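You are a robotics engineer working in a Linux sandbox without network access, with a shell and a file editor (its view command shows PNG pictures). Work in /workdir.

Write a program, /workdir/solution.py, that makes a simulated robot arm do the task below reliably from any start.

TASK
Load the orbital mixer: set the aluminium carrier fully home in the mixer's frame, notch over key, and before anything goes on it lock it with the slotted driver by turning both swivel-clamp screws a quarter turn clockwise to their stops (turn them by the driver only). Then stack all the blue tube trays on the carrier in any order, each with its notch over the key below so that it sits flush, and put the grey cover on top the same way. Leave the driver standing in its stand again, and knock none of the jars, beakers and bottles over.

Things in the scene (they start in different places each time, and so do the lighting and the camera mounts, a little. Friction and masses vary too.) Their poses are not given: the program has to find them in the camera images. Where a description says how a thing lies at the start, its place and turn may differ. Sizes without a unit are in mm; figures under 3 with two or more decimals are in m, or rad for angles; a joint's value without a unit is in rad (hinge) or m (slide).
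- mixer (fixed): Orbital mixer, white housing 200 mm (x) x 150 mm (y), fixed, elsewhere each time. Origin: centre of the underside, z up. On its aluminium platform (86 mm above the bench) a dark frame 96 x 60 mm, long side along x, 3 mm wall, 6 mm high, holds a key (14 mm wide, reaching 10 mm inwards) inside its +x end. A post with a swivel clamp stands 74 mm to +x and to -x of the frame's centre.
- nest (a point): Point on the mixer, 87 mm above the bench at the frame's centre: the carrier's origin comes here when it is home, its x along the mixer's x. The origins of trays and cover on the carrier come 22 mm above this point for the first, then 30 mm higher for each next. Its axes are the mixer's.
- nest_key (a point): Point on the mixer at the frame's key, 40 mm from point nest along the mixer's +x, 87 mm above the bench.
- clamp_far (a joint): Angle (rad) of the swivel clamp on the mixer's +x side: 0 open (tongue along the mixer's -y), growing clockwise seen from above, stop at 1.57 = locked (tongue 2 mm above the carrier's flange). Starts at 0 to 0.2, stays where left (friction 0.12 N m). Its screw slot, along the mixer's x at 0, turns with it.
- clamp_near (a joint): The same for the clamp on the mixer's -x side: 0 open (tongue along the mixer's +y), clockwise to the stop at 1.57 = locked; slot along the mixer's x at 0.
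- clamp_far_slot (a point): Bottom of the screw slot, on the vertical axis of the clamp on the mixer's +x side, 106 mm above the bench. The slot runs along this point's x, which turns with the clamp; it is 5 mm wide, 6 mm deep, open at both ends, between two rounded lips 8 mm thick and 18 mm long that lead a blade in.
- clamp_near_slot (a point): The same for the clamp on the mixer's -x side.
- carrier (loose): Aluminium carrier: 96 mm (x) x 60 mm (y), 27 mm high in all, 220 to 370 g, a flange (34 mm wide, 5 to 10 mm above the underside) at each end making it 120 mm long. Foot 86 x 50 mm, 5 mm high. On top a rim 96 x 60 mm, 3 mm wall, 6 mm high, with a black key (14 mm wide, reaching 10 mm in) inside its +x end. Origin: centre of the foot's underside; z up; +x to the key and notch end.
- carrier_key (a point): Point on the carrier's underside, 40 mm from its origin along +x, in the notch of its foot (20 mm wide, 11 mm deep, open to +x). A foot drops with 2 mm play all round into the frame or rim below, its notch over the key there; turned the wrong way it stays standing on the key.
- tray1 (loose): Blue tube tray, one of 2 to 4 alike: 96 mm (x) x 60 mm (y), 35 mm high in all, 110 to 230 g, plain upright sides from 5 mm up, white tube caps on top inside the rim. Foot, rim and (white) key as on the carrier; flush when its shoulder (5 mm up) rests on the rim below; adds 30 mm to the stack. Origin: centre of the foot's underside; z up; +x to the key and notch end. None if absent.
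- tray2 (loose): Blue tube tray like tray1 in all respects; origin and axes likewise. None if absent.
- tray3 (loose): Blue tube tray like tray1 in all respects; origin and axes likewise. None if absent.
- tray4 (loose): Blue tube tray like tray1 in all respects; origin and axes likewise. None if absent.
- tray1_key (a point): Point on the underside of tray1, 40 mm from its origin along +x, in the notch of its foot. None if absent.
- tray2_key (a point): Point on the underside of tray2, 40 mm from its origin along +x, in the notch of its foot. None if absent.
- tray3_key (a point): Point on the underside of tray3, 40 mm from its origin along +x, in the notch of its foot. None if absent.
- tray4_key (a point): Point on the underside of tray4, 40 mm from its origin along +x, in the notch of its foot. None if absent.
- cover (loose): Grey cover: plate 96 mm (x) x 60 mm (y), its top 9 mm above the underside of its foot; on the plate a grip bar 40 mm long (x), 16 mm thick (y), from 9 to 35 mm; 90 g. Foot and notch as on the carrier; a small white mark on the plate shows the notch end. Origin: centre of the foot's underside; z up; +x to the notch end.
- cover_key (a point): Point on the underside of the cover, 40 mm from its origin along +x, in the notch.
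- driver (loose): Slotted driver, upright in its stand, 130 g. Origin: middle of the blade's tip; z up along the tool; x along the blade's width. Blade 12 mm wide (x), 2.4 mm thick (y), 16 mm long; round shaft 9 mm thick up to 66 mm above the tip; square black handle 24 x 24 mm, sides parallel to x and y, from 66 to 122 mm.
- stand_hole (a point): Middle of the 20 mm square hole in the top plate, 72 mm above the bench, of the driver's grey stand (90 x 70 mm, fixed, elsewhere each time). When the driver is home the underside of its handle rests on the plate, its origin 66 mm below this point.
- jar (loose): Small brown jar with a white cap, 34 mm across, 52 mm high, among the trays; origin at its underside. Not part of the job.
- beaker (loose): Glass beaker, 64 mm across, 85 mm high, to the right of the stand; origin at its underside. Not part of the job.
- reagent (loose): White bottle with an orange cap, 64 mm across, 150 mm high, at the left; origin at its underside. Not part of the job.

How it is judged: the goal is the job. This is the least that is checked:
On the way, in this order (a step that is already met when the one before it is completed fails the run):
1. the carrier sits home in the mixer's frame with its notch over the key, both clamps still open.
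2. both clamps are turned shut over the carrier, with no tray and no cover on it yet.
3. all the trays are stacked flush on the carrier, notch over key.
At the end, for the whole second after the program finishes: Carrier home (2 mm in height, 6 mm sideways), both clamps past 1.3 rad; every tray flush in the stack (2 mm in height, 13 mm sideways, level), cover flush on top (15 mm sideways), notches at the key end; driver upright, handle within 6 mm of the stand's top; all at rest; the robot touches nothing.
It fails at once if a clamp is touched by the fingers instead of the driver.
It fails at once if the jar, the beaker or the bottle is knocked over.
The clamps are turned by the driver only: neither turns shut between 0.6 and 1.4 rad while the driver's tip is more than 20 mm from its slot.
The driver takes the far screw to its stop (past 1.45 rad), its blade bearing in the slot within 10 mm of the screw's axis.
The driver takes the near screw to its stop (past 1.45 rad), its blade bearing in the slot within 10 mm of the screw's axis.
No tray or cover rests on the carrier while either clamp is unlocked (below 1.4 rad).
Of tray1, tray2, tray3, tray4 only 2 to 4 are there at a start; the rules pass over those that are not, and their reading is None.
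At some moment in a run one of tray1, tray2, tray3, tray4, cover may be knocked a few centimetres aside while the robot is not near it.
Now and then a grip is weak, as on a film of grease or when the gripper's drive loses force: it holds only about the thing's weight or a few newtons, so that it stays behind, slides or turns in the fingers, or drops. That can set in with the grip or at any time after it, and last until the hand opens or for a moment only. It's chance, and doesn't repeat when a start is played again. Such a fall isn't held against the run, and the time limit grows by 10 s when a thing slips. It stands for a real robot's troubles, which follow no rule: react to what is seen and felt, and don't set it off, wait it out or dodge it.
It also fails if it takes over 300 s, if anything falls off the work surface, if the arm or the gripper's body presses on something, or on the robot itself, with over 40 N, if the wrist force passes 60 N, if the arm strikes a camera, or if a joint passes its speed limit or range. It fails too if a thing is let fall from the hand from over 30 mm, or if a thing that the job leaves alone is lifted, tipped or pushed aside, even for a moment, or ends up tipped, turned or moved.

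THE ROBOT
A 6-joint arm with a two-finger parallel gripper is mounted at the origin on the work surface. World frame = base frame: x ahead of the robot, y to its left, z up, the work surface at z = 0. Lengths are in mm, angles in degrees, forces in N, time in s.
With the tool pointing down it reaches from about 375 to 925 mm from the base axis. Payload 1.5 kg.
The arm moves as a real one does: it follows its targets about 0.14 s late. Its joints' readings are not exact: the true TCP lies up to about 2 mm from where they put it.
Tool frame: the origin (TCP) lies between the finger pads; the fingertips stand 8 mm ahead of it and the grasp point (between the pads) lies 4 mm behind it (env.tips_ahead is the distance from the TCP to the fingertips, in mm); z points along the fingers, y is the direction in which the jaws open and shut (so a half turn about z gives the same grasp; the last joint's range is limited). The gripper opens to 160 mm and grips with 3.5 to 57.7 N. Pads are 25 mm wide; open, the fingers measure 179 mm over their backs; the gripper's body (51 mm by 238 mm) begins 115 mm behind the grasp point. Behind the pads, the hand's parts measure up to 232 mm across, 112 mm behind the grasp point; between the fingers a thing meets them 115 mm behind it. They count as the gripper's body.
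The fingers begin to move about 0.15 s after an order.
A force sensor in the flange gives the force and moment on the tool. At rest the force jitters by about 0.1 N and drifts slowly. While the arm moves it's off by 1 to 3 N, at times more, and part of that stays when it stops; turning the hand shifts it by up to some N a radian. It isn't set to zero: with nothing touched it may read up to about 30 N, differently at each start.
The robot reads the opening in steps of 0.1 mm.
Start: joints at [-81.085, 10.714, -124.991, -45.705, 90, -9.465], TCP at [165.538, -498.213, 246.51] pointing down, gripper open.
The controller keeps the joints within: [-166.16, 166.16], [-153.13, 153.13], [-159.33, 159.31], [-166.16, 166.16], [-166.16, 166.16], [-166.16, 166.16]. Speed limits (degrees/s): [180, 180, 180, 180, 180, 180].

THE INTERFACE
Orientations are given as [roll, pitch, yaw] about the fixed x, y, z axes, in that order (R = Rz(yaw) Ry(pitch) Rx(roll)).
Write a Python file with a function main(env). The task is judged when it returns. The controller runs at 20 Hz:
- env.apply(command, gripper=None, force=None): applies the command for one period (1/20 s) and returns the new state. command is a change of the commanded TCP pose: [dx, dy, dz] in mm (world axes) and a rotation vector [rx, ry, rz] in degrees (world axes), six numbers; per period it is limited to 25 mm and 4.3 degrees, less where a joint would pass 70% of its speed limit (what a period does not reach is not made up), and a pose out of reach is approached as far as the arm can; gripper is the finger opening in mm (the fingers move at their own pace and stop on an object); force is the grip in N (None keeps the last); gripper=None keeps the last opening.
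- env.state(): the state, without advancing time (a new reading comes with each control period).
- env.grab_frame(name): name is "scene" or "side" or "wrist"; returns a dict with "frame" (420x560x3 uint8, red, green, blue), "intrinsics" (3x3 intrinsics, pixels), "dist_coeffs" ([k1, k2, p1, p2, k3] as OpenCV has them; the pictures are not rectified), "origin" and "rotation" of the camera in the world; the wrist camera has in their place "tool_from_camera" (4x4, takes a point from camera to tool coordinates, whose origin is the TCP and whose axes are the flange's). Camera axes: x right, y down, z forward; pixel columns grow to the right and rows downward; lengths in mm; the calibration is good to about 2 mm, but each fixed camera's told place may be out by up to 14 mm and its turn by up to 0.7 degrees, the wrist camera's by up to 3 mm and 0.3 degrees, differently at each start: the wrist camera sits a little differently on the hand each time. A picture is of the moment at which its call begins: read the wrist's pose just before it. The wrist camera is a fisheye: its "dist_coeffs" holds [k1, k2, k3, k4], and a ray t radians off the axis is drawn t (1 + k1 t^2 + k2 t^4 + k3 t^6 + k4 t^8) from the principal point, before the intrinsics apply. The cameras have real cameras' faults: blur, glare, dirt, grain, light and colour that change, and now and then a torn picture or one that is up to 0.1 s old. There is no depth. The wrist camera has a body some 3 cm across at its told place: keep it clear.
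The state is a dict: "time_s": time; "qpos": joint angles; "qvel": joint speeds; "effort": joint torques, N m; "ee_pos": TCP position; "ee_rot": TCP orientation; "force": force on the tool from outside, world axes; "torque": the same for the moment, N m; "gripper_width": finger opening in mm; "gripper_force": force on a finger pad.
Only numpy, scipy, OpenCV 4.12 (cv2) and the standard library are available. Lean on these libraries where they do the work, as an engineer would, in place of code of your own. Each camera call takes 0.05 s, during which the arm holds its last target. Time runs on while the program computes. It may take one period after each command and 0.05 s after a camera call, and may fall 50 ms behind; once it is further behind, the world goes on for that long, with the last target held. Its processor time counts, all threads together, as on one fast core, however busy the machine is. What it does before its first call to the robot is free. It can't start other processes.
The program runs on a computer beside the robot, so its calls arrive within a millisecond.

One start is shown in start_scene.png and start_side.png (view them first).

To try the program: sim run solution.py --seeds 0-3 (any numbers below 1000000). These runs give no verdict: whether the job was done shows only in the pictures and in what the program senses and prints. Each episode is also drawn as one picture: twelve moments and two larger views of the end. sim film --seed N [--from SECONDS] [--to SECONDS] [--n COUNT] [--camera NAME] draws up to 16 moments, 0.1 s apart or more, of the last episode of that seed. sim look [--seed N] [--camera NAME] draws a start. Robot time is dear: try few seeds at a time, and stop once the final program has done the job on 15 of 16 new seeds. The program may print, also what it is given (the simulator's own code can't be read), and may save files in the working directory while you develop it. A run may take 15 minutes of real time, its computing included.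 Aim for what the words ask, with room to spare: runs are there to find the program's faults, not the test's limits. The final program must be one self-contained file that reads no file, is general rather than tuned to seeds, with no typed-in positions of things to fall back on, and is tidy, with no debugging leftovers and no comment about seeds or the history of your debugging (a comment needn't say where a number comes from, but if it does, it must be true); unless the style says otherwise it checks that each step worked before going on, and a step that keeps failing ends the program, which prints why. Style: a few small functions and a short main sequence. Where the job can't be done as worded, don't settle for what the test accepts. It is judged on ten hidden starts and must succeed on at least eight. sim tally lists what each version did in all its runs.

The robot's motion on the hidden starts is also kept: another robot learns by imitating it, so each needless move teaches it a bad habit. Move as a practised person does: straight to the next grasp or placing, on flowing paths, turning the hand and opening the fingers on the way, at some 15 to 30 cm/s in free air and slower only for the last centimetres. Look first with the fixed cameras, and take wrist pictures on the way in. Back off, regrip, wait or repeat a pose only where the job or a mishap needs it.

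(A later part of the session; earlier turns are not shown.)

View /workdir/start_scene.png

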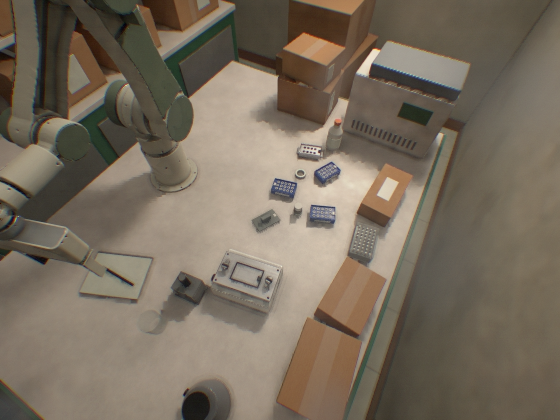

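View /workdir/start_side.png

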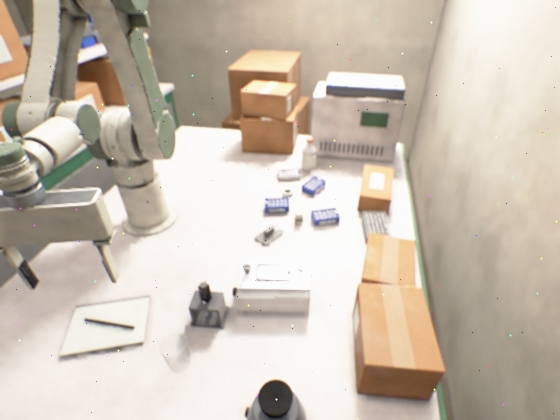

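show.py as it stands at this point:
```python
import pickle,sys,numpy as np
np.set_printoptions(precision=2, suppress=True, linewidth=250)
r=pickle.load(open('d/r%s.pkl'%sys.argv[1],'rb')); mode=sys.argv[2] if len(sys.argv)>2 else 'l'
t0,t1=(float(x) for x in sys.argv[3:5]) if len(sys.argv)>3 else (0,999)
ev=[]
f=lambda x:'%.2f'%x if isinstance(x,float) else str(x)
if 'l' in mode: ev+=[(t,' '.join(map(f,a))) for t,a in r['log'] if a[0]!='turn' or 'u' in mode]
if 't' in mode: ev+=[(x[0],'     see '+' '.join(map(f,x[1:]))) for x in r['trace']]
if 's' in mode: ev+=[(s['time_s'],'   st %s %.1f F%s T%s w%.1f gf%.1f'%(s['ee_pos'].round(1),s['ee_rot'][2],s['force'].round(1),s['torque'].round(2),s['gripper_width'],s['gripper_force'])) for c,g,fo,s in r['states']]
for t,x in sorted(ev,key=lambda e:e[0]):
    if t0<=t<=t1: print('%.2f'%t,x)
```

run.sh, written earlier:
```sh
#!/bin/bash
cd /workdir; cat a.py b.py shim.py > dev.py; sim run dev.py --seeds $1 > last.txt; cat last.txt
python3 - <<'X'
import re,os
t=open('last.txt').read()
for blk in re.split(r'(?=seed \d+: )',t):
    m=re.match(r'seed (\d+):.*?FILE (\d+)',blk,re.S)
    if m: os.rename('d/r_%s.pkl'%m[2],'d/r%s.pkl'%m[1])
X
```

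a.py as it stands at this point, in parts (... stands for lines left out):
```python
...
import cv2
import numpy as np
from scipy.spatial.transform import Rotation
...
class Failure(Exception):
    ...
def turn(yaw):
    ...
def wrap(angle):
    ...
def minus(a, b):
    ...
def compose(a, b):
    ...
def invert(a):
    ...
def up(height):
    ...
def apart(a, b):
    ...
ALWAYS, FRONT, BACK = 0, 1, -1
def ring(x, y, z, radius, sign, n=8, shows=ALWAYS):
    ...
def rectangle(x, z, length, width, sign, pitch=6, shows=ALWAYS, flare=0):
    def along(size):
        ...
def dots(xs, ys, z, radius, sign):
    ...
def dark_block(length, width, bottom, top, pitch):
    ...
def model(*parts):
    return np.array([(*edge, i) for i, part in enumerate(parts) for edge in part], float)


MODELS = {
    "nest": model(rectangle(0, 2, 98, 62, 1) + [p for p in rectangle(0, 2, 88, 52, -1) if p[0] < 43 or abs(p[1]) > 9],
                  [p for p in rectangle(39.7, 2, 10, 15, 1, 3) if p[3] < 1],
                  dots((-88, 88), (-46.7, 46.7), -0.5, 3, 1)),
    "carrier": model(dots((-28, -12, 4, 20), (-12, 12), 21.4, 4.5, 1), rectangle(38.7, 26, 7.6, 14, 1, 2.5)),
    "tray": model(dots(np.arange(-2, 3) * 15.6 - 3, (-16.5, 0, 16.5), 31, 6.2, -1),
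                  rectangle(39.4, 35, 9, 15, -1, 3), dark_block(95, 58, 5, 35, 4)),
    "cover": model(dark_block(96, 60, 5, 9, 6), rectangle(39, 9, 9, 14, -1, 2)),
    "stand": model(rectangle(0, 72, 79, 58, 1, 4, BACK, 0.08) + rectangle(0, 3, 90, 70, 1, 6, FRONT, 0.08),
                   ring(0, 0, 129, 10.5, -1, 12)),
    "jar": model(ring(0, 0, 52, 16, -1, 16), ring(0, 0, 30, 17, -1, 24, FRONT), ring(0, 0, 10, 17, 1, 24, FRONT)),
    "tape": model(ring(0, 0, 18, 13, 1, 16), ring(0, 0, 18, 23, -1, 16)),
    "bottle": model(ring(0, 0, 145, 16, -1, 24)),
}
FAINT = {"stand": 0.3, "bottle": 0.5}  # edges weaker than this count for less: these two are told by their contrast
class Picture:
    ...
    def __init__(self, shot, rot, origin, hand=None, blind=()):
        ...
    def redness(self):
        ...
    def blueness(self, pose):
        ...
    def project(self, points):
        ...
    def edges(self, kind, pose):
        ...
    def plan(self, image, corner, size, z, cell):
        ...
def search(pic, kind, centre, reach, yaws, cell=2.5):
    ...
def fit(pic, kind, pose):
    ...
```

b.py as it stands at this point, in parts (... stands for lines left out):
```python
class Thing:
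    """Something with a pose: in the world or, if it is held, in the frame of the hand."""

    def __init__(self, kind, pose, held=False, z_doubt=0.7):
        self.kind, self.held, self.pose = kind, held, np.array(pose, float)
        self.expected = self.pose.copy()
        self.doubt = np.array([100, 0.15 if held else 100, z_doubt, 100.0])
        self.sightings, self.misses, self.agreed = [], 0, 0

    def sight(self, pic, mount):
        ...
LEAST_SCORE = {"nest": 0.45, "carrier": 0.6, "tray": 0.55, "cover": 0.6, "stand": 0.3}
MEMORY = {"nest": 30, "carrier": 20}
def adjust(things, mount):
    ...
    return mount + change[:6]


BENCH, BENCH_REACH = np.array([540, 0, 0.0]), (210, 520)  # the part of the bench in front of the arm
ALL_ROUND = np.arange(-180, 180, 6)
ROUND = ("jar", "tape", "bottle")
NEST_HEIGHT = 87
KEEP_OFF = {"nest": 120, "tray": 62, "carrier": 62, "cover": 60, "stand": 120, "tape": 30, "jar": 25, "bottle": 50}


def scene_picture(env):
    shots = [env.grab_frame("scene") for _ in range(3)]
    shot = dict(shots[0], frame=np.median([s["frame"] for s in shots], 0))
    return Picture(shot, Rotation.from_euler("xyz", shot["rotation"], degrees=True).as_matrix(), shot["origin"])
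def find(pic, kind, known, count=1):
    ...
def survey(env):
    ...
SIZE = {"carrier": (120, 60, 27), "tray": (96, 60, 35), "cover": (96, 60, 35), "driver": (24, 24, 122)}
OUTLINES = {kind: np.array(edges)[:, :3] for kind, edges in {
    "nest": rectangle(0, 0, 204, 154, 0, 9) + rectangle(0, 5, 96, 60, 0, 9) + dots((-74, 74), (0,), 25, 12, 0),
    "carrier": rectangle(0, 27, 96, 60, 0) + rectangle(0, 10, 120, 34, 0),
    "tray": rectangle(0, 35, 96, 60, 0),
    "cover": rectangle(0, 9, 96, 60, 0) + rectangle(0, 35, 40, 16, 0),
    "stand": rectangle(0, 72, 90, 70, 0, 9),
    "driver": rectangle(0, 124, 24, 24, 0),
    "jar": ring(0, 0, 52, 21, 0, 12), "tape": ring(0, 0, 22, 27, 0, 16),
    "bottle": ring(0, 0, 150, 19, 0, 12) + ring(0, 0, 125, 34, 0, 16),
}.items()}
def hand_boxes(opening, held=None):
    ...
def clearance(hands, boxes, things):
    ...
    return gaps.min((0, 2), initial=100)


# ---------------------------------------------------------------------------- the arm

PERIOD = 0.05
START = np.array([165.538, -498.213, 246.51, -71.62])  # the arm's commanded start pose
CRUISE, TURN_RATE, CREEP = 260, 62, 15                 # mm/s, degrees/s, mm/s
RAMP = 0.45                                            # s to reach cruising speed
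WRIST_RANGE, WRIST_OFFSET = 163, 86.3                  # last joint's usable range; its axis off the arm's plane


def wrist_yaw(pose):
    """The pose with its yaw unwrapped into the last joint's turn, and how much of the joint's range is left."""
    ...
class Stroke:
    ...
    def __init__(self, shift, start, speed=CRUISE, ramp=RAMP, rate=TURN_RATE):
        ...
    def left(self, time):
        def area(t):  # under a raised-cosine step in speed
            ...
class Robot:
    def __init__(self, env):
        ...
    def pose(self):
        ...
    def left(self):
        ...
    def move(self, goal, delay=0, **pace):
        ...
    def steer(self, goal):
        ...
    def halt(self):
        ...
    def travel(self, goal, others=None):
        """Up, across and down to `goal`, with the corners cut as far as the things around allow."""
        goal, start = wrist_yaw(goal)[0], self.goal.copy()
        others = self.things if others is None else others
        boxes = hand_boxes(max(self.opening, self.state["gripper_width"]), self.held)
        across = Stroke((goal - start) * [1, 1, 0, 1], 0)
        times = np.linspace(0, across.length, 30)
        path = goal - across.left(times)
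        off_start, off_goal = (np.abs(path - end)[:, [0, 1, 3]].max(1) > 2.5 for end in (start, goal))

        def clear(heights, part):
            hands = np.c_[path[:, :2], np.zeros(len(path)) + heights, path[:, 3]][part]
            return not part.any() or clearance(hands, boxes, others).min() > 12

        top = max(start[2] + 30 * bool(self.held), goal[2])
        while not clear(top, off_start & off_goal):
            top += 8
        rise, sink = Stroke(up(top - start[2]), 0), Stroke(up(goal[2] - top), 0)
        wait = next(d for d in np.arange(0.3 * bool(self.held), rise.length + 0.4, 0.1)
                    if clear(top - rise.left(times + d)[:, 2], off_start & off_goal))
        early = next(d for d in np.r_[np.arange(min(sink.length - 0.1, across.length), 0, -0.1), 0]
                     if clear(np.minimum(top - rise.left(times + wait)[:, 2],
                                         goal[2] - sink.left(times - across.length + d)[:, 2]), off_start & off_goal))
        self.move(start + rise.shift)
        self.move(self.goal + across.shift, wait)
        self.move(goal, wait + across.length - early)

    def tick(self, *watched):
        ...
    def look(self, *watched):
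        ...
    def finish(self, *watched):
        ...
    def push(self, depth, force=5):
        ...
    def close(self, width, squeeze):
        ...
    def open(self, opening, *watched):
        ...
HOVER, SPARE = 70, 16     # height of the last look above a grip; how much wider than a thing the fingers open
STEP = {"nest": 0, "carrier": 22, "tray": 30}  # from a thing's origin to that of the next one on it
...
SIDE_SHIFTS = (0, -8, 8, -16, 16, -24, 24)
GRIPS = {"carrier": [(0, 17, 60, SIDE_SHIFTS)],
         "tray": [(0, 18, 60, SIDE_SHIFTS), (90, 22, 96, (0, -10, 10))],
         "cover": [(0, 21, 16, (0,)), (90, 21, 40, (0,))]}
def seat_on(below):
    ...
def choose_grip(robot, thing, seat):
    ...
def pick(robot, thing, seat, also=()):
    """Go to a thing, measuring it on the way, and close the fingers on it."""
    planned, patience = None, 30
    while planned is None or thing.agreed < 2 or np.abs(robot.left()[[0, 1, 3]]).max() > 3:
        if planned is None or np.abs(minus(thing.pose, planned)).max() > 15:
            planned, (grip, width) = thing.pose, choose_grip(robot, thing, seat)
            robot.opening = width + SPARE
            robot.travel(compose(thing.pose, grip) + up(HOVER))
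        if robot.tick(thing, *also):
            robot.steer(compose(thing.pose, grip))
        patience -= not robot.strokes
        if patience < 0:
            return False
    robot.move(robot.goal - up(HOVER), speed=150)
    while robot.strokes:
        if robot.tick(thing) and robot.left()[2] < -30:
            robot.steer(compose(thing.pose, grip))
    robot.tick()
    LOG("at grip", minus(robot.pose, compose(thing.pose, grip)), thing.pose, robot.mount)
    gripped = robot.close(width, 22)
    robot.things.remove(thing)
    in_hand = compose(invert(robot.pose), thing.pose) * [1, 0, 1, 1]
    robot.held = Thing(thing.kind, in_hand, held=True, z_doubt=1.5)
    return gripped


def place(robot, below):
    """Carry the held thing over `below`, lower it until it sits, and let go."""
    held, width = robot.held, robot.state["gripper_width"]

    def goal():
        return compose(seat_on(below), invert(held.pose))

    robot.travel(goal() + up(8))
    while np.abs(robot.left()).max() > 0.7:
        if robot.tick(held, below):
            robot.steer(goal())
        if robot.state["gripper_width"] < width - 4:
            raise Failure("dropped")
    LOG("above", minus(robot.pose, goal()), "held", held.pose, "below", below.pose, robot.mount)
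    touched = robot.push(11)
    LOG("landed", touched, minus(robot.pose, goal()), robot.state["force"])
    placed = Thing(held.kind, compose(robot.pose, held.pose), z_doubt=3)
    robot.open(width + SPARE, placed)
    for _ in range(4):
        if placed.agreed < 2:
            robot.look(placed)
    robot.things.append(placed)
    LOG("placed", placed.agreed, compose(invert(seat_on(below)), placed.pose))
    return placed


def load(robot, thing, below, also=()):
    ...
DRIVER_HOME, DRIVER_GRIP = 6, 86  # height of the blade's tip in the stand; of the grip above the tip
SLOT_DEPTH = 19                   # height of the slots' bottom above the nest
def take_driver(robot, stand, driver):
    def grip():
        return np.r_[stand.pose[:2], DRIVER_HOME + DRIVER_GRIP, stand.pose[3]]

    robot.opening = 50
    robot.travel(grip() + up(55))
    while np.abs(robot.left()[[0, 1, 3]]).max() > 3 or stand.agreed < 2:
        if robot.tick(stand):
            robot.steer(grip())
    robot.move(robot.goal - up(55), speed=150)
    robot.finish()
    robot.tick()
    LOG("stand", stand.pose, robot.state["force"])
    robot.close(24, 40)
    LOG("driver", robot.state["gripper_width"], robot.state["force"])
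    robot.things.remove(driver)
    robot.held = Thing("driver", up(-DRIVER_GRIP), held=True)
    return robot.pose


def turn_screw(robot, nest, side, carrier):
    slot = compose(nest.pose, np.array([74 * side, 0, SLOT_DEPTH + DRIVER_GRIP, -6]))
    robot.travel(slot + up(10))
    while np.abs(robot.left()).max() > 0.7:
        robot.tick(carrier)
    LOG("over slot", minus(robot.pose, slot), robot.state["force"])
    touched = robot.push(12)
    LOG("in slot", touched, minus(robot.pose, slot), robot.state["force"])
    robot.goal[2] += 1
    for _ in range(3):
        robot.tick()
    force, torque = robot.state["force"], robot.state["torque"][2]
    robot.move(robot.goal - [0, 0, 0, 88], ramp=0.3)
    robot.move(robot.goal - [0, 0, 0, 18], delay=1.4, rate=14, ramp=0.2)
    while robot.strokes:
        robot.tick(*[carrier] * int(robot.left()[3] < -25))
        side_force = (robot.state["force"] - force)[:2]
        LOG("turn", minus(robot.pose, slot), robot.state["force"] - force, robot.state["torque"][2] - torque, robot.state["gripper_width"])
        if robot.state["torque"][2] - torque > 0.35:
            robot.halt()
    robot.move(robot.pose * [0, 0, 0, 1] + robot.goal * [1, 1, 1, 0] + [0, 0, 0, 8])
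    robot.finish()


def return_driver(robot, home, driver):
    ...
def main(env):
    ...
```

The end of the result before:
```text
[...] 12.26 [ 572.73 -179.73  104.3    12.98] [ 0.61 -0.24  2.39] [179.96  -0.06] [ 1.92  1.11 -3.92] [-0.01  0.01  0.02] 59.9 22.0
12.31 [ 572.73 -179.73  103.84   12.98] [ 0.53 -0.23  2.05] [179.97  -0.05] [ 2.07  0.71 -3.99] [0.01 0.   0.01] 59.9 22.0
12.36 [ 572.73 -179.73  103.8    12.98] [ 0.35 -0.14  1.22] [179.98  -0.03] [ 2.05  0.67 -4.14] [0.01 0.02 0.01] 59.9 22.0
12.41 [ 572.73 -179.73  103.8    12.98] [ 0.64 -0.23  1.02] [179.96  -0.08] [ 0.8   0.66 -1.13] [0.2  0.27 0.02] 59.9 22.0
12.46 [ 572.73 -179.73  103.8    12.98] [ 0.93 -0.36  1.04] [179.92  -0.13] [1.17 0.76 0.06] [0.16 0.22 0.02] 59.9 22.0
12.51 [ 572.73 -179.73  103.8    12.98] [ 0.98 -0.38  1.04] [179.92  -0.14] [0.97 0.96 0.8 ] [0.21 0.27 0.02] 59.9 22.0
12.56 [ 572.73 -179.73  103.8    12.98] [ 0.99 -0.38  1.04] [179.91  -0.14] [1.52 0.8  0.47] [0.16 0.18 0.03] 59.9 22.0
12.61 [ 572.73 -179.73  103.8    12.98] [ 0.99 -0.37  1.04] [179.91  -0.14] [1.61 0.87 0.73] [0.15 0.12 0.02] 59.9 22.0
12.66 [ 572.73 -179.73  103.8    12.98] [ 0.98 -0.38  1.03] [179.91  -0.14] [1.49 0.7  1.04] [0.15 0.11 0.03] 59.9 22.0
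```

```bash
cd /workdir; python3 - <<'E'
s=open('a.py').read()
s=s.replace("* 15.6 - 3, (-16.5, 0, 16.5)","* 15.75 - 3, (-16.7, 0, 16.7)").replace("rectangle(39, 9, 9, 14","rectangle(38, 9, 9, 14")
open('a.py','w').write(s)
s=open('b.py').read()
s=s.replace("z_doubt=0.7","z_doubt=0.3").replace("z_doubt=1.5","z_doubt=0.4").replace('"bottle": 50','"bottle": 75').replace("robot.push(11)","robot.push(12)")
s=s.replace("Stroke(up(goal[2] - top), 0)","Stroke(up(goal[2] - top), 0, SINK)").replace("self.move(goal, wait + across.length - early)","self.move(goal, wait + across.length - early, speed=SINK)")
s=s.replace("CRUISE, TURN_RATE, CREEP = 260, 62, 15                 # mm/s, degrees/s, mm/s","CRUISE, SINK, CREEP, TURN_RATE = 260, 170, 15, 62      # mm/s, and degrees/s")
s=s.replace("        if robot.tick(held, below):\n","        if robot.tick(*[held, below] * int(apart(robot.left(), (0, 0)) > 2 or robot.left()[2] < -25)):\n")
s=s.replace("        if robot.tick(thing) and robot.left()[2] < -30:","        if robot.tick(*[thing] * int(robot.left()[2] < -45)):")
s=s.replace('''    robot.tick()
    LOG("at grip"''','''    LOG("at grip"''').replace("compose(robot.pose, held.pose), z_doubt=3)","compose(robot.pose, held.pose), z_doubt=1.5)")
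open('b.py','w').write(s)
E
./run.sh 1; python3 show.py 1 ltu | grep -v "see tray True"
```

```text
seed 1: ran (63.16 s, 3.46 s of it while the program computed)
  peaks (forces smoothed over 0.04 s; joint_speed as a share of its limit): {'wrist_N': 7.97, 'joint_speed': 0.45}
  printed:
    Traceback (most recent call last):
      File "/workdir/dev.py", line 701, in main
        try: _main(_Env(env))
             ~~~~~^^^^^^^^^^^
      File "/workdir/dev.py", line 678, in main
        top = load(robot, thing, top)
      File "/workdir/dev.py", line 593, in load
        return place(robot, below)
      File "/workdir/dev.py", line 576, in place
        raise Failure("dropped")
    program.Failure: dropped
    
    END 61.8 FILE 1799222122351309360
seed 1 drawn, picture: /workdir/pics/film_30_1.png
1 run
0.00 [('nest', array([ 577.5, -182.5,   87. ,   12. ])), ('carrier', array([427.5, 375. ,   0. , -30. ])), ('tray', array([420., 200.,   0., -72.])), ('tray', array([ 460.,  -25.,    0., -138.])), ('tray', array([587.5, 337.5,   0. ,   6. ])), ('cover', array([580., 210.,   0.,  90.])), ('stand', array([ 447.5, -362.5,    0. , -180. ])), ('bottle', array([505., 505.,   0.,   0.])), ('tape', array([672.5, 245. ,   0. ,   0. ])), ('jar', array([577.5,  92.5,   0. ,   0. ])), ('driver', array([ 447.5, -362.5,    6. , -180. ]))]
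3.39      see stand False 0.6986713 0.82 [ 433.74 -359.14    4.74 -180.86] True
3.65      see stand False 0.6235636 0.80 [ 435.34 -359.24   -2.28   -0.94] True
3.65      see nest False 0.70796084 0.71 [ 568.32 -175.3    85.9    13.6 ] True
3.85      see stand False 0.6554314 0.79 [ 436.63 -358.94   -0.62   -1.25] True
3.85      see nest False 0.83377504 0.73 [ 568.83 -176.32   87.32   13.64] True
4.05      see stand False 0.63317466 0.78 [ 437.45 -358.96    0.94   -1.36] True
4.05      see nest False 0.86649704 0.78 [ 570.05 -176.76   86.92   13.25] True
4.20 grip carrier [427.5 375.    0.  -30. ] (np.float64(174.33091399579536), array([ 0.,  0., 17.,  0.]), 60, np.float64(8.0))
4.25      see nest False 0.864448 0.81 [ 570.79 -177.3    86.81   13.4 ] True
4.45      see nest False 0.8561734 0.79 [ 571.58 -178.42   86.55   13.27] True
4.65      see nest False 0.89539075 0.81 [ 572.21 -178.7    85.91   13.15] True
4.85      see nest False 0.8730428 0.85 [ 571.49 -178.81   87.01   13.08] True
5.05      see nest False 0.88681376 0.79 [ 573.03 -177.99   86.71   12.94] True
5.25      see nest False 0.8509949 0.76 [ 572.54 -179.01   85.9    13.29] True
5.45      see nest False 0.8148866 0.76 [ 572.98 -179.56   85.47   13.06] True
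5.65      see nest False 0.8097307 0.75 [ 572.19 -179.7    85.92   13.38] True
5.85      see nest False 0.7669299 0.66 [ 572.01 -178.66   87.33   13.4 ] True
6.25      see carrier False 0.77768767 0.78 [424.07 374.13  -1.07 -30.61] True
6.45      see carrier False 0.8693187 0.75 [423.57 374.16  -3.27 -30.37] True
6.65      see carrier False 0.9389801 0.87 [424.56 373.75  -0.1  -30.19] True
6.85      see carrier False 0.9473239 0.84 [424.98 373.72  -0.81 -30.21] True
7.05      see carrier False 0.95880014 0.77 [424.59 373.74  -3.03 -30.07] True
7.70 at grip [-0.52 -0.06  0.64  0.01] [425.12 373.3   -0.05 -30.23] [ 2.04 -0.12 -0.6  -0.05  0.16  0.47]
8.15      see carrier True 0.9264978 0.80 [  0.22   1.57 -17.63  -0.12] True
8.35      see carrier True 0.9374328 0.80 [  0.61   0.11 -17.71  -0.06] True
8.55      see carrier True 0.9444121 0.79 [  0.64   0.1  -17.61  -0.09] True
8.75      see carrier True 0.9375817 0.83 [  0.67   0.02 -17.52  -0.  ] True
8.95      see carrier True 0.9160496 0.80 [  0.54  -0.06 -17.94   0.08] True
9.15      see carrier True 0.9082694 0.81 [  0.47  -0.07 -18.25   0.2 ] True
9.35      see carrier True 0.9490855 0.85 [  0.44  -0.04 -18.2    0.08] True
9.55      see carrier True 0.95664763 0.86 [  0.6   -0.02 -17.67   0.21] True
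9.55      see nest False 0.43812078 0.47 [ 577.92 -197.52   78.09   17.47] False
9.75      see carrier True 0.91259396 0.89 [  0.62   0.05 -17.55   0.19] True
9.75      see nest False 0.7751328 0.69 [ 573.02 -181.24   87.11   13.19] True
9.95      see carrier True 0.91207063 0.90 [  0.6    0.08 -17.51   0.06] True
9.95      see nest False 0.7643721 0.70 [ 573.02 -180.77   86.62   12.47] True
10.15      see carrier True 0.9192233 0.89 [  0.6    0.13 -17.14   0.19] True
10.15      see nest False 0.7767265 0.73 [ 572.79 -180.61   86.32   12.51] True
10.35      see carrier True 0.90489167 0.91 [  0.73   0.16 -16.69   0.2 ] True
10.35      see nest False 0.824763 0.80 [ 572.4  -180.43   86.25   12.71] True
10.55      see carrier True 0.91504323 0.92 [  0.55   0.04 -16.83   0.03] True
10.55      see nest False 0.88036215 0.80 [ 572.3  -179.83   86.84   12.71] True
10.75      see carrier True 0.91232765 0.92 [  0.21   0.11 -17.65   0.17] True
10.95      see carrier True 0.9122423 0.92 [ -0.01  -0.05 -18.12  -0.05] True
11.25 above [-0.17  0.42 15.62 -0.05] held [  0.17   0.04 -17.69   0.05] below [ 572.33 -179.84   86.99   13.  ] [ 1.65  1.44 -0.36  0.    0.23  0.51]
12.05 landed True [ 1.11 -0.38  0.01  0.02] [0.56 0.73 3.4 ]
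12.20      see carrier False 0.92412674 0.92 [ 573.9  -180.48   86.7    13.03] True
12.30 placed 2 [ 1.42 -0.93 -0.03  0.05]
12.30      see carrier False 0.9368807 0.92 [ 573.93 -180.37   87.2    13.07] True
13.45      see stand False 0.5767087 0.52 [ 438.86 -382.43  -10.19   -5.75] True
13.65      see stand False 0.3999042 0.54 [ 402.57 -379.18    4.19    1.02] True
13.85      see stand False 0.388664 0.28 [ 408.08 -392.45    9.78    7.19] False
14.05      see stand False 0.38800305 0.34 [ 397.96 -399.5    -7.03    1.1 ] False
14.25      see stand False 0.46911705 0.57 [ 442.55 -362.84  -12.    -93.11] True
14.51      see stand False 0.3826635 0.21 [ 400.13 -396.87   -6.63    3.31] False
14.71      see stand False 0.37670746 0.22 [ 403.5  -394.83   -2.68    5.38] False
14.91      see stand False 0.4660212 0.62 [ 381.98 -405.04   -4.73 -181.48] True
15.17      see stand False 0.3953465 0.26 [ 406.89 -395.57    7.23   -4.08] False
15.37      see stand False 0.38794586 0.34 [ 405.   -397.95    1.63    0.04] False
15.57      see stand False 0.45964774 0.62 [ 442.68 -364.03  -16.    -93.76] True
15.82      see stand False 0.37673777 0.42 [ 449.7  -355.49  -19.96   -2.  ] True
16.02      see stand False 0.3084539 0.41 [ 474.38 -396.11    3.    -19.03] True
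16.23      see stand False 0.37516403 0.54 [ 449.4  -388.83  -16.62   -5.79] True
16.43      see stand False 0.33467668 0.50 [ 451.9  -382.98  -20.75   -7.57] True
16.62      see stand False 0.33331713 0.34 [ 428.96 -392.98  -17.32   -6.5 ] False
16.82      see stand False 0.35743406 0.33 [ 426.71 -391.19    8.65    4.94] False
17.02      see stand False 0.4549203 0.61 [ 393.69 -400.24   -6.1    -6.78] True
17.27      see stand False 0.39054734 0.40 [ 465.96 -356.88  -18.49   -6.3 ] True
17.48      see stand False 0.35099605 0.39 [ 467.21 -363.15  -18.94   -7.86] False
17.68      see stand False 0.40497923 0.25 [ 420.67 -415.46    0.37   -9.22] False
17.88      see stand False 0.45908535 0.59 [ 395.09 -423.01   -8.48   -6.41] True
18.12      see stand False 0.4159447 0.33 [ 419.87 -417.09    0.64   -5.22] False
18.32      see stand False 0.42239162 0.27 [ 416.28 -418.85   -6.64   -7.04] False
18.52      see stand False 0.46099812 0.55 [ 394.33 -424.4    -9.15   -6.99] True
18.98      see stand False 0.4839874 0.58 [ 389.33 -429.23  -11.12   -9.51] True
19.18      see stand False 0.4509307 0.55 [ 372.53 -439.82  -11.97  -10.2 ] True
19.38      see stand False 0.3779456 0.43 [ 422.49 -405.62  -17.6    -9.  ] True
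19.58      see stand False 0.39342403 0.34 [ 373.87 -456.95   27.03   -6.65] False
19.78      see stand False 0.40987545 0.35 [ 381.25 -450.04    0.3   -22.64] False
19.98      see stand False 0.48782605 0.53 [ 331.89 -462.27   -2.93   -7.76] True
20.25      see stand False 0.39685455 0.23 [ 363.03 -458.85   12.49   -6.73] False
20.45      see stand False 0.3933004 0.44 [ 368.82 -465.11   21.41   -3.09] True
20.65      see stand False 0.39551342 0.37 [ 350.6  -465.36    0.3   -10.64] False
20.85      see stand False 0.37595138 0.35 [ 363.   -462.86   20.31   -5.71] False
21.05      see stand False 0.49756396 0.59 [ 324.36 -466.56   -2.09  -11.66] True
21.31      see stand False 0.4060141 0.49 [ 327.01 -467.49    1.13   -7.24] True
21.51      see stand False 0.4370461 0.55 [ 319.88 -472.54    0.62   -9.87] True
21.71      see stand False 0.44402555 0.60 [ 295.98 -483.12   -7.52  -13.55] True
21.91      see stand False 0.39510542 0.45 [ 336.2  -450.11   -0.92   -8.98] True
22.11      see stand False 0.3695739 0.31 [ 299.14 -498.82   15.52   -3.77] False
22.31      see stand False 0.3496322 0.45 [ 331.94 -458.86  -30.95  -10.76] False
22.51      see stand False 0.48550028 0.57 [ 261.33 -503.19   -2.7   -11.76] True
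22.77      see stand False 0.35838977 0.42 [ 331.05 -460.76  -32.39   -9.15] False
22.97      see stand False 0.36094767 0.46 [ 329.93 -461.11  -33.33   -9.1 ] False
23.17      see stand False 0.50664175 0.55 [ 328.16 -472.08   -2.12  -99.99] True
23.43      see stand False 0.39638382 0.43 [ 333.54 -467.16  -13.07   -9.27] True
23.62      see stand False 0.37959406 0.52 [ 322.76 -484.78  -32.05  -12.39] False
23.82      see stand False 0.3749141 0.48 [ 326.95 -484.89  -29.6   -12.94] False
24.02      see stand False 0.5078166 0.51 [ 339.26 -470.3    -3.13 -101.11] True
24.28      see stand False 0.36561164 0.48 [ 338.46 -480.41  -31.85  -11.05] False
24.48      see stand False 0.34274995 0.33 [ 313.24 -495.16   20.98   -2.04] False
24.68      see stand False 0.51011425 0.53 [ 341.32 -460.43   -3.21  -99.96] True
24.94      see stand False 0.4279402 0.47 [ 343.89 -449.08  -31.02   -9.07] False
25.14      see stand False 0.36839974 0.38 [ 343.88 -458.54  -28.7    -9.58] False
25.34      see stand False 0.4805494 0.59 [ 272.95 -503.07   -2.63  -12.32] True
25.60      see stand False 0.35485628 0.45 [ 311.8  -504.42   16.19   -1.85] True
25.80      see stand False 0.40763104 0.43 [ 345.59 -465.78  -14.13  -10.47] True
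26.00      see stand False 0.34946072 0.52 [ 338.19 -481.46  -32.67  -12.18] False
26.20      see stand False 0.34714586 0.40 [ 323.13 -495.91  -14.27   -0.28] False
26.40      see stand False 0.49393117 0.58 [ 284.2  -500.38   -3.15  -10.34] True
26.66      see stand False 0.40448368 0.34 [ 334.13 -491.33   -0.19  -23.08] False
26.86      see stand False 0.4030481 0.35 [ 334.35 -490.75   -0.53  -23.38] False
27.06      see stand False 0.48873797 0.61 [ 285.23 -501.12   -1.75  -11.91] True
27.52      see stand False 0.4376871 0.55 [ 278.89 -507.5    -3.94  -11.63] True
27.72      see stand False 0.40301 0.56 [ 256.16 -513.2    -8.82  -15.92] True
27.92      see stand False 0.39348167 0.49 [ 299.76 -481.82   -2.    -10.72] True
28.12      see stand False 0.37785932 0.28 [ 262.26 -530.94   23.45   -8.61] False
28.32      see stand False 0.38629037 0.41 [ 296.36 -501.81   -2.73  -13.98] True
28.52      see stand False 0.3990514 0.41 [ 294.17 -499.38  -14.8   -12.86] True
28.72      see stand False 0.37976027 0.53 [ 287.06 -515.95  -31.48  -15.79] False
28.92      see stand False 0.3725315 0.51 [ 294.12 -515.58  -31.97  -16.21] False
29.12      see stand False 0.49913105 0.45 [ 302.56 -503.83    4.47 -105.23] True
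29.38      see stand False 0.38518482 0.43 [ 308.84 -502.6     2.57  -15.61] True
29.57      see stand False 0.39662606 0.34 [ 281.08 -524.84   -2.28  -24.14] False
29.77      see stand False 0.3979615 0.36 [ 281.63 -524.95   -1.08  -26.4 ] False
29.98      see stand False 0.50797594 0.46 [ 302.26 -503.57    2.41 -105.54] True
30.24      see stand False 0.50320685 0.54 [ 301.6  -503.1    -2.54   73.9 ] True
30.44      see stand False 0.47907954 0.48 [ 301.4  -503.29   -3.     74.29] True
30.64      see stand False 0.51892 0.46 [ 302.62 -503.7     1.41   79.78] True
30.84      see stand False 0.4753117 0.51 [ 300.86 -501.66   -9.72   83.22] True
31.04      see stand False 0.41943216 0.51 [ 301.39 -501.75  -10.45   90.02] True
31.24      see stand False 0.38678044 0.38 [ 313.76 -501.27    2.21   74.67] False
31.44      see stand False 0.3467518 0.38 [ 314.23 -499.89   -3.39   77.94] False
31.64      see stand False 0.508711 0.54 [ 298.72 -502.49  -19.5   -64.73] True
31.89      see stand False 0.2792785 0.37 [ 314.77 -497.33   -5.17   87.13] False
32.09      see stand False 0.23439407 0.48 [ 314.89 -495.81   -0.01   88.08] False
32.29      see stand False 0.4753869 0.44 [ 303.89 -501.58    1.55  -48.3 ] True
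32.54      see stand False 0.22981943 0.30 [ 292.58 -506.05   13.54   77.06] False
32.74      see stand False 0.30118334 0.35 [ 293.64 -509.07    5.54   73.62] False
32.94      see stand False 0.4712439 0.46 [ 305.06 -501.28   -0.26  -27.05] True
33.20      see stand False 0.33372897 0.45 [ 291.53 -510.     -5.54   73.36] True
33.40      see stand False 0.39135608 0.44 [ 310.39 -514.94   -8.74   76.74] True
33.60      see stand False 0.36960956 0.59 [ 249.2  -547.88   -4.88   77.15] True
33.80      see stand False 0.3404118 0.37 [ 331.76 -535.76   16.92   77.86] False
34.00      see stand False 0.31608975 0.44 [ 282.94 -516.36   -4.88   75.58] True
34.20      see stand False 0.32994163 0.49 [ 280.95 -517.98  -13.23   73.78] True
34.40      see stand False 0.38853472 0.27 [ 249.49 -526.06    8.04   75.85] False
34.60      see stand False 0.33023095 0.53 [ 275.83 -522.08  -12.38   76.31] True
34.80      see stand False 0.3288501 0.47 [ 272.76 -522.67   -9.42   74.92] True
35.00      see stand False 0.32078183 0.44 [ 318.52 -544.9    15.96   78.46] True
35.20      see stand False 0.33951598 0.46 [ 272.49 -505.2   -17.27   76.68] True
35.40      see stand False 0.3242554 0.45 [ 271.95 -505.37  -15.24   76.73] True
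35.60      see stand False 0.34047455 0.42 [ 271.11 -505.87  -15.08   75.36] True
35.80      see stand False 0.3336901 0.42 [ 267.24 -498.95  -15.05   77.75] True
36.75 stand [ 272.51 -501.64   -0.     76.58] [-2.17  2.56 -4.09]
37.75 driver 59.78 [-2.14  2.43 -4.31]
39.00      see carrier False 0.36794877 0.34 [ 578.49 -202.86  105.19   18.55] False
39.20      see carrier False 0.3527767 0.37 [ 542.66 -206.88   95.58  190.98] False
39.40      see carrier False 0.384589 0.40 [ 574.55 -201.02   99.83  194.47] False
39.60      see carrier False 0.37592977 0.38 [ 551.73 -201.49   88.5   186.16] False
39.80      see carrier False 0.42407382 0.52 [ 607.17 -216.69  103.67  193.66] False
40.00      see carrier False 0.36258742 0.46 [ 574.98 -200.7   110.66    6.48] False
40.20      see carrier False 0.4905131 0 [ 576.47 -192.91   86.96  198.05] False
40.50 over slot [-2.38  0.58 14.93  0.45] [ 3.12  1.2  -4.89]
41.70 in slot False [ 0.06 -0.03 -1.94  0.  ] [ 1.89  0.37 -3.76]
41.90 turn [-0.05  0.02 -1.91  0.  ] [-0.04 -0.1  -0.  ] -0.00 59.78
41.95 turn [-0.2   0.1  -1.88 -0.03] [-0.07 -0.03 -0.04] -0.01 59.78
42.05 turn [-0.28  0.12 -1.69 -0.62] [ 0.28  0.01 -0.05] 0.01 59.78
42.10 turn [-0.29  0.13 -1.6  -1.49] [-0.14 -0.48  0.1 ] 0.01 59.78
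42.15 turn [-0.29  0.15 -1.54 -3.09] [ 0.11 -0.3   0.36] 0.01 59.78
42.25 turn [-0.3   0.11 -1.51 -7.73] [ 0.64 -0.73  0.15] -0.00 59.78
42.30 turn [ -0.3    0.14  -1.52 -10.13] [ 1.5  -1.26  0.3 ] 0.00 59.78
42.35 turn [ -0.29   0.15  -1.52 -13.14] [ 0.99 -0.97  0.12] 0.00 59.78
42.35      see carrier False 0.43001375 0.24 [ 588.93 -201.26   94.26    0.99] False
42.45 turn [ -0.3    0.11  -1.51 -19.4 ] [ 0.91 -1.64 -0.13] -0.01 59.78
42.50 turn [ -0.29   0.15  -1.52 -22.12] [ 1.25 -2.97 -0.12] -0.00 59.78
42.55 turn [ -0.29   0.15  -1.52 -25.32] [ 0.79 -1.04  0.02] -0.02 59.78
42.65 turn [ -0.3    0.12  -1.51 -31.74] [ 0.4  -2.41 -0.32] -0.00 59.78
42.70 turn [ -0.29   0.15  -1.52 -34.49] [ 1.2  -2.53 -0.36] -0.01 59.78
42.75 turn [ -0.29   0.14  -1.51 -37.71] [ 0.71 -2.46  0.28] -0.01 59.78
42.85 turn [ -0.3    0.12  -1.51 -44.13] [ 0.11 -3.84 -0.36] -0.02 59.78
42.90 turn [ -0.29   0.15  -1.52 -46.89] [ 0.53 -2.99 -0.68] -0.00 59.78
42.95 turn [ -0.29   0.14  -1.51 -50.11] [ 0.31 -3.74 -0.4 ] -0.01 59.78
43.05 turn [ -0.29   0.13  -1.51 -56.53] [ 0.17 -5.01 -0.24] 0.00 59.78
43.10 turn [ -0.29   0.15  -1.51 -59.29] [-0.83 -4.09 -0.71] 0.00 59.78
43.15 turn [ -0.29   0.14  -1.51 -62.51] [-1.32 -4.26 -0.2 ] -0.00 59.78
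43.15      see carrier False 0.4142657 0.42 [ 581.87 -200.95   84.24   11.01] False
43.25 turn [ -0.3    0.13  -1.52 -68.93] [-0.61 -4.69 -0.77] -0.01 59.78
43.30 turn [ -0.29   0.15  -1.52 -71.69] [-0.57 -4.03 -0.2 ] -0.00 59.78
43.35 turn [ -0.29   0.14  -1.51 -74.91] [-1.3  -5.56  0.2 ] -0.00 59.78
43.35      see carrier False 0.33287814 0.41 [ 576.97 -201.56   81.61   13.47] False
43.45 turn [ -0.3    0.13  -1.51 -81.33] [-1.83 -4.95 -0.99] -0.01 59.78
43.50 turn [ -0.29   0.14  -1.51 -83.68] [-1.09 -5.55  0.23] -0.01 59.78
43.55 turn [ -0.29   0.14  -1.51 -85.86] [-2.72 -5.25 -0.34] 0.00 59.78
43.60 turn [ -0.29   0.13  -1.51 -87.7 ] [-1.93 -5.99 -0.29] -0.00 59.78
43.65 turn [ -0.29   0.14  -1.52 -89.13] [-1.39 -6.31  0.17] -0.00 59.78
43.70 turn [ -0.29   0.14  -1.51 -90.24] [-1.99 -6.37 -0.29] -0.00 59.78
43.75 turn [ -0.29   0.14  -1.51 -91.16] [-2.04 -6.2  -0.08] -0.00 59.78
43.80 turn [ -0.29   0.13  -1.51 -91.98] [-1.69 -6.08 -0.32] -0.00 59.78
43.85 turn [ -0.31   0.15  -1.52 -92.74] [-1.45 -5.75 -0.27] 0.01 59.78
43.90 turn [ -0.33   0.16  -1.52 -93.48] [-2.07 -6.52 -0.53] 0.01 59.78
43.95 turn [ -0.25   0.12  -1.39 -94.19] [-1.7  -6.29 -0.08] 0.00 59.78
44.00 turn [ -0.13   0.07  -1.22 -94.9 ] [-2.47 -6.2  -0.03] 0.01 59.78
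44.05 turn [ -0.06   0.05  -1.11 -95.61] [-2.46 -5.92  0.14] 0.00 59.78
44.10 turn [ -0.02   0.03  -1.06 -96.31] [-2.37 -6.42 -0.14] 0.01 59.78
44.15 turn [ -0.01   0.03  -1.04 -97.01] [-2.3  -5.87 -0.33] 0.00 59.78
44.20 turn [ -0.03   0.04  -1.04 -97.71] [-2.07 -6.13 -0.23] 0.01 59.78
44.25 turn [ -0.05   0.05  -1.06 -98.41] [-2.72 -5.98 -0.63] 0.01 59.78
44.30 turn [ -0.05   0.04  -1.06 -99.11] [-2.67 -5.82 -0.59] 0.01 59.78
44.35 turn [ -0.03   0.04  -1.04 -99.81] [-2.58 -5.99 -0.56] 0.00 59.78
44.40 turn [  -0.01    0.03   -1.02 -100.51] [-2.9  -5.77 -0.35] 0.00 59.78
44.45 turn [  -0.01    0.03   -1.03 -101.21] [-2.58 -6.17 -0.25] 0.00 59.78
44.50 turn [  -0.01    0.03   -1.03 -101.91] [-2.49 -5.76 -0.46] 0.01 59.78
44.55 turn [  -0.01    0.02   -1.02 -102.61] [-2.47 -6.2  -0.41] 0.01 59.78
44.60 turn [  -0.      0.02   -1.02 -103.31] [-2.65 -6.03 -0.55] 0.02 59.78
44.65 turn [  -0.      0.03   -1.02 -104.01] [-2.67 -6.06 -0.76] 0.02 59.78
44.70 turn [  -0.      0.02   -1.02 -104.66] [-3.13 -6.34 -1.13] 0.00 59.78
44.75 turn [   0.      0.02   -1.01 -105.19] [-2.88 -6.21 -0.86] 0.01 59.78
44.80 turn [  -0.      0.02   -1.01 -105.56] [-2.72 -6.31 -0.41] 0.01 59.78
45.35      see carrier False 0.35840225 0.57 [ 563.26 -156.31  103.63   10.86] False
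45.55      see carrier False 0.36311716 0.60 [ 562.29 -156.92  105.38   11.74] False
45.75      see carrier False 0.33093774 0.39 [ 574.9  -203.31   88.19  194.84] False
45.95      see carrier False 0.32410526 0.45 [ 573.55 -204.08   88.66  193.37] False
46.15      see carrier False 0.28134283 0.40 [ 609.75 -221.53   98.21   15.15] False
46.35      see carrier False 0.30020124 0.41 [ 599.49 -182.99   82.16   22.95] False
46.55      see carrier False 0.34107485 0.48 [ 568.12 -169.4    92.68   16.27] False
46.75      see carrier False 0.37929395 0.57 [ 549.25 -149.16   76.81  187.86] False
46.95      see carrier False 0.32012773 0.31 [ 576.65 -145.43   92.23  193.01] False
47.15      see carrier False 0.42738655 0.43 [ 594.09 -220.49   96.68  194.9 ] False
47.35      see carrier False 0.4033081 0.44 [ 543.77 -164.23   57.67  186.27] False
47.55      see carrier False 0.43643165 0.49 [ 577.76 -219.25   99.65  193.2 ] False
47.65 over slot [ 2.55  0.3  20.92 -0.79] [ 2.55 -0.24 -3.28]
48.85 in slot False [ 0.08 -0.04 -1.93  0.  ] [ 2.16  0.2  -3.88]
49.05 turn [-0.13  0.05 -1.74  0.  ] [-0.08 -0.01  0.12] -0.01 59.78
49.10 turn [-0.21  0.13 -1.64  0.  ] [-0.25 -0.1   0.16] -0.01 59.78
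49.10      see carrier False 0.40506667 0.53 [ 574.65 -220.17   92.38  193.76] False
49.20 turn [-0.33  0.19 -1.53 -0.59] [-0.31 -0.35 -0.12] 0.01 59.78
49.25 turn [-0.36  0.21 -1.49 -1.47] [ 0.12 -0.33  0.  ] 0.01 59.78
49.30 turn [-0.37  0.2  -1.47 -3.07] [ 0.35 -0.74  0.03] 0.02 59.78
49.30      see carrier False 0.38396868 0.37 [ 579.95 -165.98   91.54  193.81] False
49.40 turn [-0.37  0.19 -1.45 -7.71] [ 0.48 -0.38 -0.67] -0.00 59.78
49.45 turn [ -0.37   0.2   -1.45 -10.11] [-0.35 -0.87 -0.49] -0.00 59.78
49.50 turn [ -0.36   0.21  -1.45 -13.13] [ 0.34 -0.75  0.01] -0.00 59.78
49.50      see carrier False 0.38073123 0.50 [ 588.41 -219.09  100.27  192.52] False
49.60 turn [ -0.37   0.19  -1.45 -19.38] [-0.85 -0.86 -0.55] -0.00 59.78
49.65 turn [ -0.36   0.21  -1.45 -22.1 ] [-0.96 -2.48 -0.99] 0.00 59.78
49.70 turn [ -0.36   0.2   -1.44 -25.3 ] [ 0.68 -3.11 -1.07] -0.01 59.78
49.70      see carrier False 0.373986 0.40 [ 581.9  -144.03   92.73   13.76] False
49.80 turn [ -0.37   0.2   -1.45 -31.72] [ 0.52 -2.41 -0.51] -0.01 59.78
49.85 turn [ -0.36   0.21  -1.45 -34.47] [ 0.61 -2.59 -0.25] -0.01 59.78
49.90 turn [ -0.36   0.2   -1.45 -37.69] [ 0.35 -2.63  0.4 ] -0.01 59.78
49.90      see carrier False 0.40791816 0.39 [ 580.88 -172.92   88.39  189.1 ] False
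50.00 turn [ -0.37   0.2   -1.45 -44.12] [ 0.14 -2.72 -0.17] 0.00 59.78
50.05 turn [ -0.36   0.21  -1.45 -46.87] [ 0.13 -3.01 -0.1 ] -0.00 59.78
50.10 turn [ -0.37   0.2   -1.45 -50.09] [ 0.52 -3.27 -0.34] -0.00 59.78
50.10      see carrier False 0.38656023 0.38 [ 559.32 -202.8    82.8   190.35] False
50.20 turn [ -0.37   0.2   -1.45 -56.52] [-0.49 -4.34 -0.33] -0.00 59.78
50.25 turn [ -0.36   0.21  -1.45 -59.27] [ 0.32 -3.55 -0.26] 0.00 59.78
50.30 turn [ -0.37   0.21  -1.45 -62.49] [-0.98 -4.78 -0.69] -0.00 59.78
50.30      see carrier False 0.37337205 0.49 [ 569.86 -148.08   86.2   192.7 ] False
50.40 turn [ -0.37   0.2   -1.45 -68.92] [-0.86 -5.09  0.93] 0.00 59.78
50.45 turn [ -0.36   0.21  -1.45 -71.67] [-1.52 -4.94  0.01] -0.00 59.78
50.50 turn [ -0.36   0.2   -1.45 -74.89] [-1.12 -5.95  0.36] 0.00 59.78
50.50      see carrier False 0.40339738 0.57 [ 573.86 -144.28   76.26  192.19] False
50.60 turn [ -0.37   0.2   -1.45 -81.31] [-0.72 -5.74 -0.26] -0.01 59.78
50.65 turn [ -0.36   0.21  -1.45 -83.66] [-1.51 -5.16  0.29] -0.00 59.78
50.70 turn [ -0.37   0.2   -1.45 -85.84] [-1.92 -5.38 -0.24] -0.01 59.78
50.75 turn [ -0.37   0.2   -1.45 -87.68] [-2.33 -6.01 -0.43] 0.00 59.78
50.80 turn [ -0.36   0.21  -1.45 -89.11] [-1.99 -5.53 -0.14] 0.00 59.78
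50.85 turn [ -0.36   0.2   -1.45 -90.22] [-1.86 -5.57 -0.19] 0.00 59.78
50.90 turn [ -0.36   0.2   -1.45 -91.15] [-1.75 -5.33  0.26] 0.01 59.78
50.95 turn [ -0.36   0.21  -1.45 -91.97] [-1.94 -5.87 -0.01] 0.01 59.78
51.00 turn [ -0.33   0.19  -1.43 -92.73] [-2.4  -5.56  0.09] 0.00 59.78
51.05 turn [ -0.27   0.14  -1.36 -93.47] [-2.67 -5.76 -0.18] 0.01 59.78
51.10 turn [ -0.18   0.09  -1.24 -94.18] [-2.45 -5.52 -0.33] 0.01 59.78
51.15 turn [ -0.1    0.05  -1.14 -94.89] [-3.11 -5.75 -0.32] 0.00 59.78
51.20 turn [ -0.07   0.03  -1.08 -95.6 ] [-2.45 -5.17 -0.51] 0.02 59.78
51.25 turn [ -0.06   0.03  -1.06 -96.31] [-2.85 -5.83 -0.78] 0.01 59.78
51.30 turn [ -0.06   0.03  -1.06 -97.01] [-2.99 -5.31 -0.64] 0.00 59.78
51.35 turn [ -0.05   0.02  -1.04 -97.71] [-2.73 -5.96 -0.12] 0.00 59.78
51.40 turn [ -0.04   0.01  -1.03 -98.41] [-2.67 -5.91 -0.05] 0.01 59.78
51.45 turn [ -0.03   0.01  -1.02 -99.11] [-3.06 -5.98 -0.12] 0.02 59.78
51.50 turn [ -0.02   0.    -1.02 -99.81] [-2.55 -6.09 -0.03] 0.01 59.78
51.55 turn [  -0.02    0.     -1.01 -100.51] [-2.69 -6.38 -0.41] 0.01 59.78
51.60 turn [  -0.02   -0.     -1.01 -101.21] [-3.35 -5.92 -0.17] 0.01 59.78
51.65 turn [  -0.01   -0.     -1.01 -101.91] [-3.3  -5.9  -0.17] 0.01 59.78
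51.70 turn [  -0.01   -0.     -1.01 -102.62] [-3.22 -5.92 -0.51] 0.02 59.78
51.75 turn [  -0.01   -0.     -1.01 -103.32] [-3.08 -5.71 -0.09] 0.02 59.78
51.80 turn [  -0.01   -0.     -1.   -104.01] [-3.13 -5.58 -0.16] 0.01 59.78
51.85 turn [  -0.01   -0.01   -1.   -104.66] [-2.88 -6.32  0.31] 0.02 59.78
51.90 turn [  -0.01   -0.01   -1.   -105.19] [-3.4  -6.24 -0.02] 0.01 59.78
51.95 turn [  -0.01   -0.01   -1.   -105.56] [-3.73 -6.02 -0.25] 0.01 59.78
57.65 driver home False [ 0.04 -0.1  -2.88  0.  ]
57.70 grip tray [ 460.  -25.    0. -138.] (np.float64(360.3938278158664), array([  0.,   0.,  18., 180.]), 60, np.float64(26.004603784191772))
58.75      see tray False 0.76608884 0.56 [ 451.78  -25.65    8.24 -136.8 ] True
59.00      see tray False 0.7586664 0.64 [ 453.4   -21.99    3.97 -136.58] True
59.20      see tray False 0.82041 0.67 [ 452.9   -23.29    6.38 -136.47] True
59.40      see tray False 0.870445 0.66 [ 453.48  -22.22    4.26 -136.51] True
59.60      see tray False 0.8657401 0.67 [ 453.64  -21.92    1.63 -136.48] True
59.80      see tray False 0.8282341 0.69 [ 453.72  -22.65    3.33 -136.43] True
60.00      see tray False 0.8294054 0.66 [ 453.65  -23.02    1.06 -136.82] True
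60.20      see tray False 0.8104812 0.70 [ 455.49  -17.38   -8.01 -136.76] True
60.40      see tray False 0.8442602 0.67 [ 453.19  -23.98   -1.81 -137.12] True
61.00 at grip [1.02 0.2  1.61 0.04] [ 453.67  -22.71    0.14 -136.71] [ 1.27  1.26 -0.11 -0.07  0.15  0.54]
```

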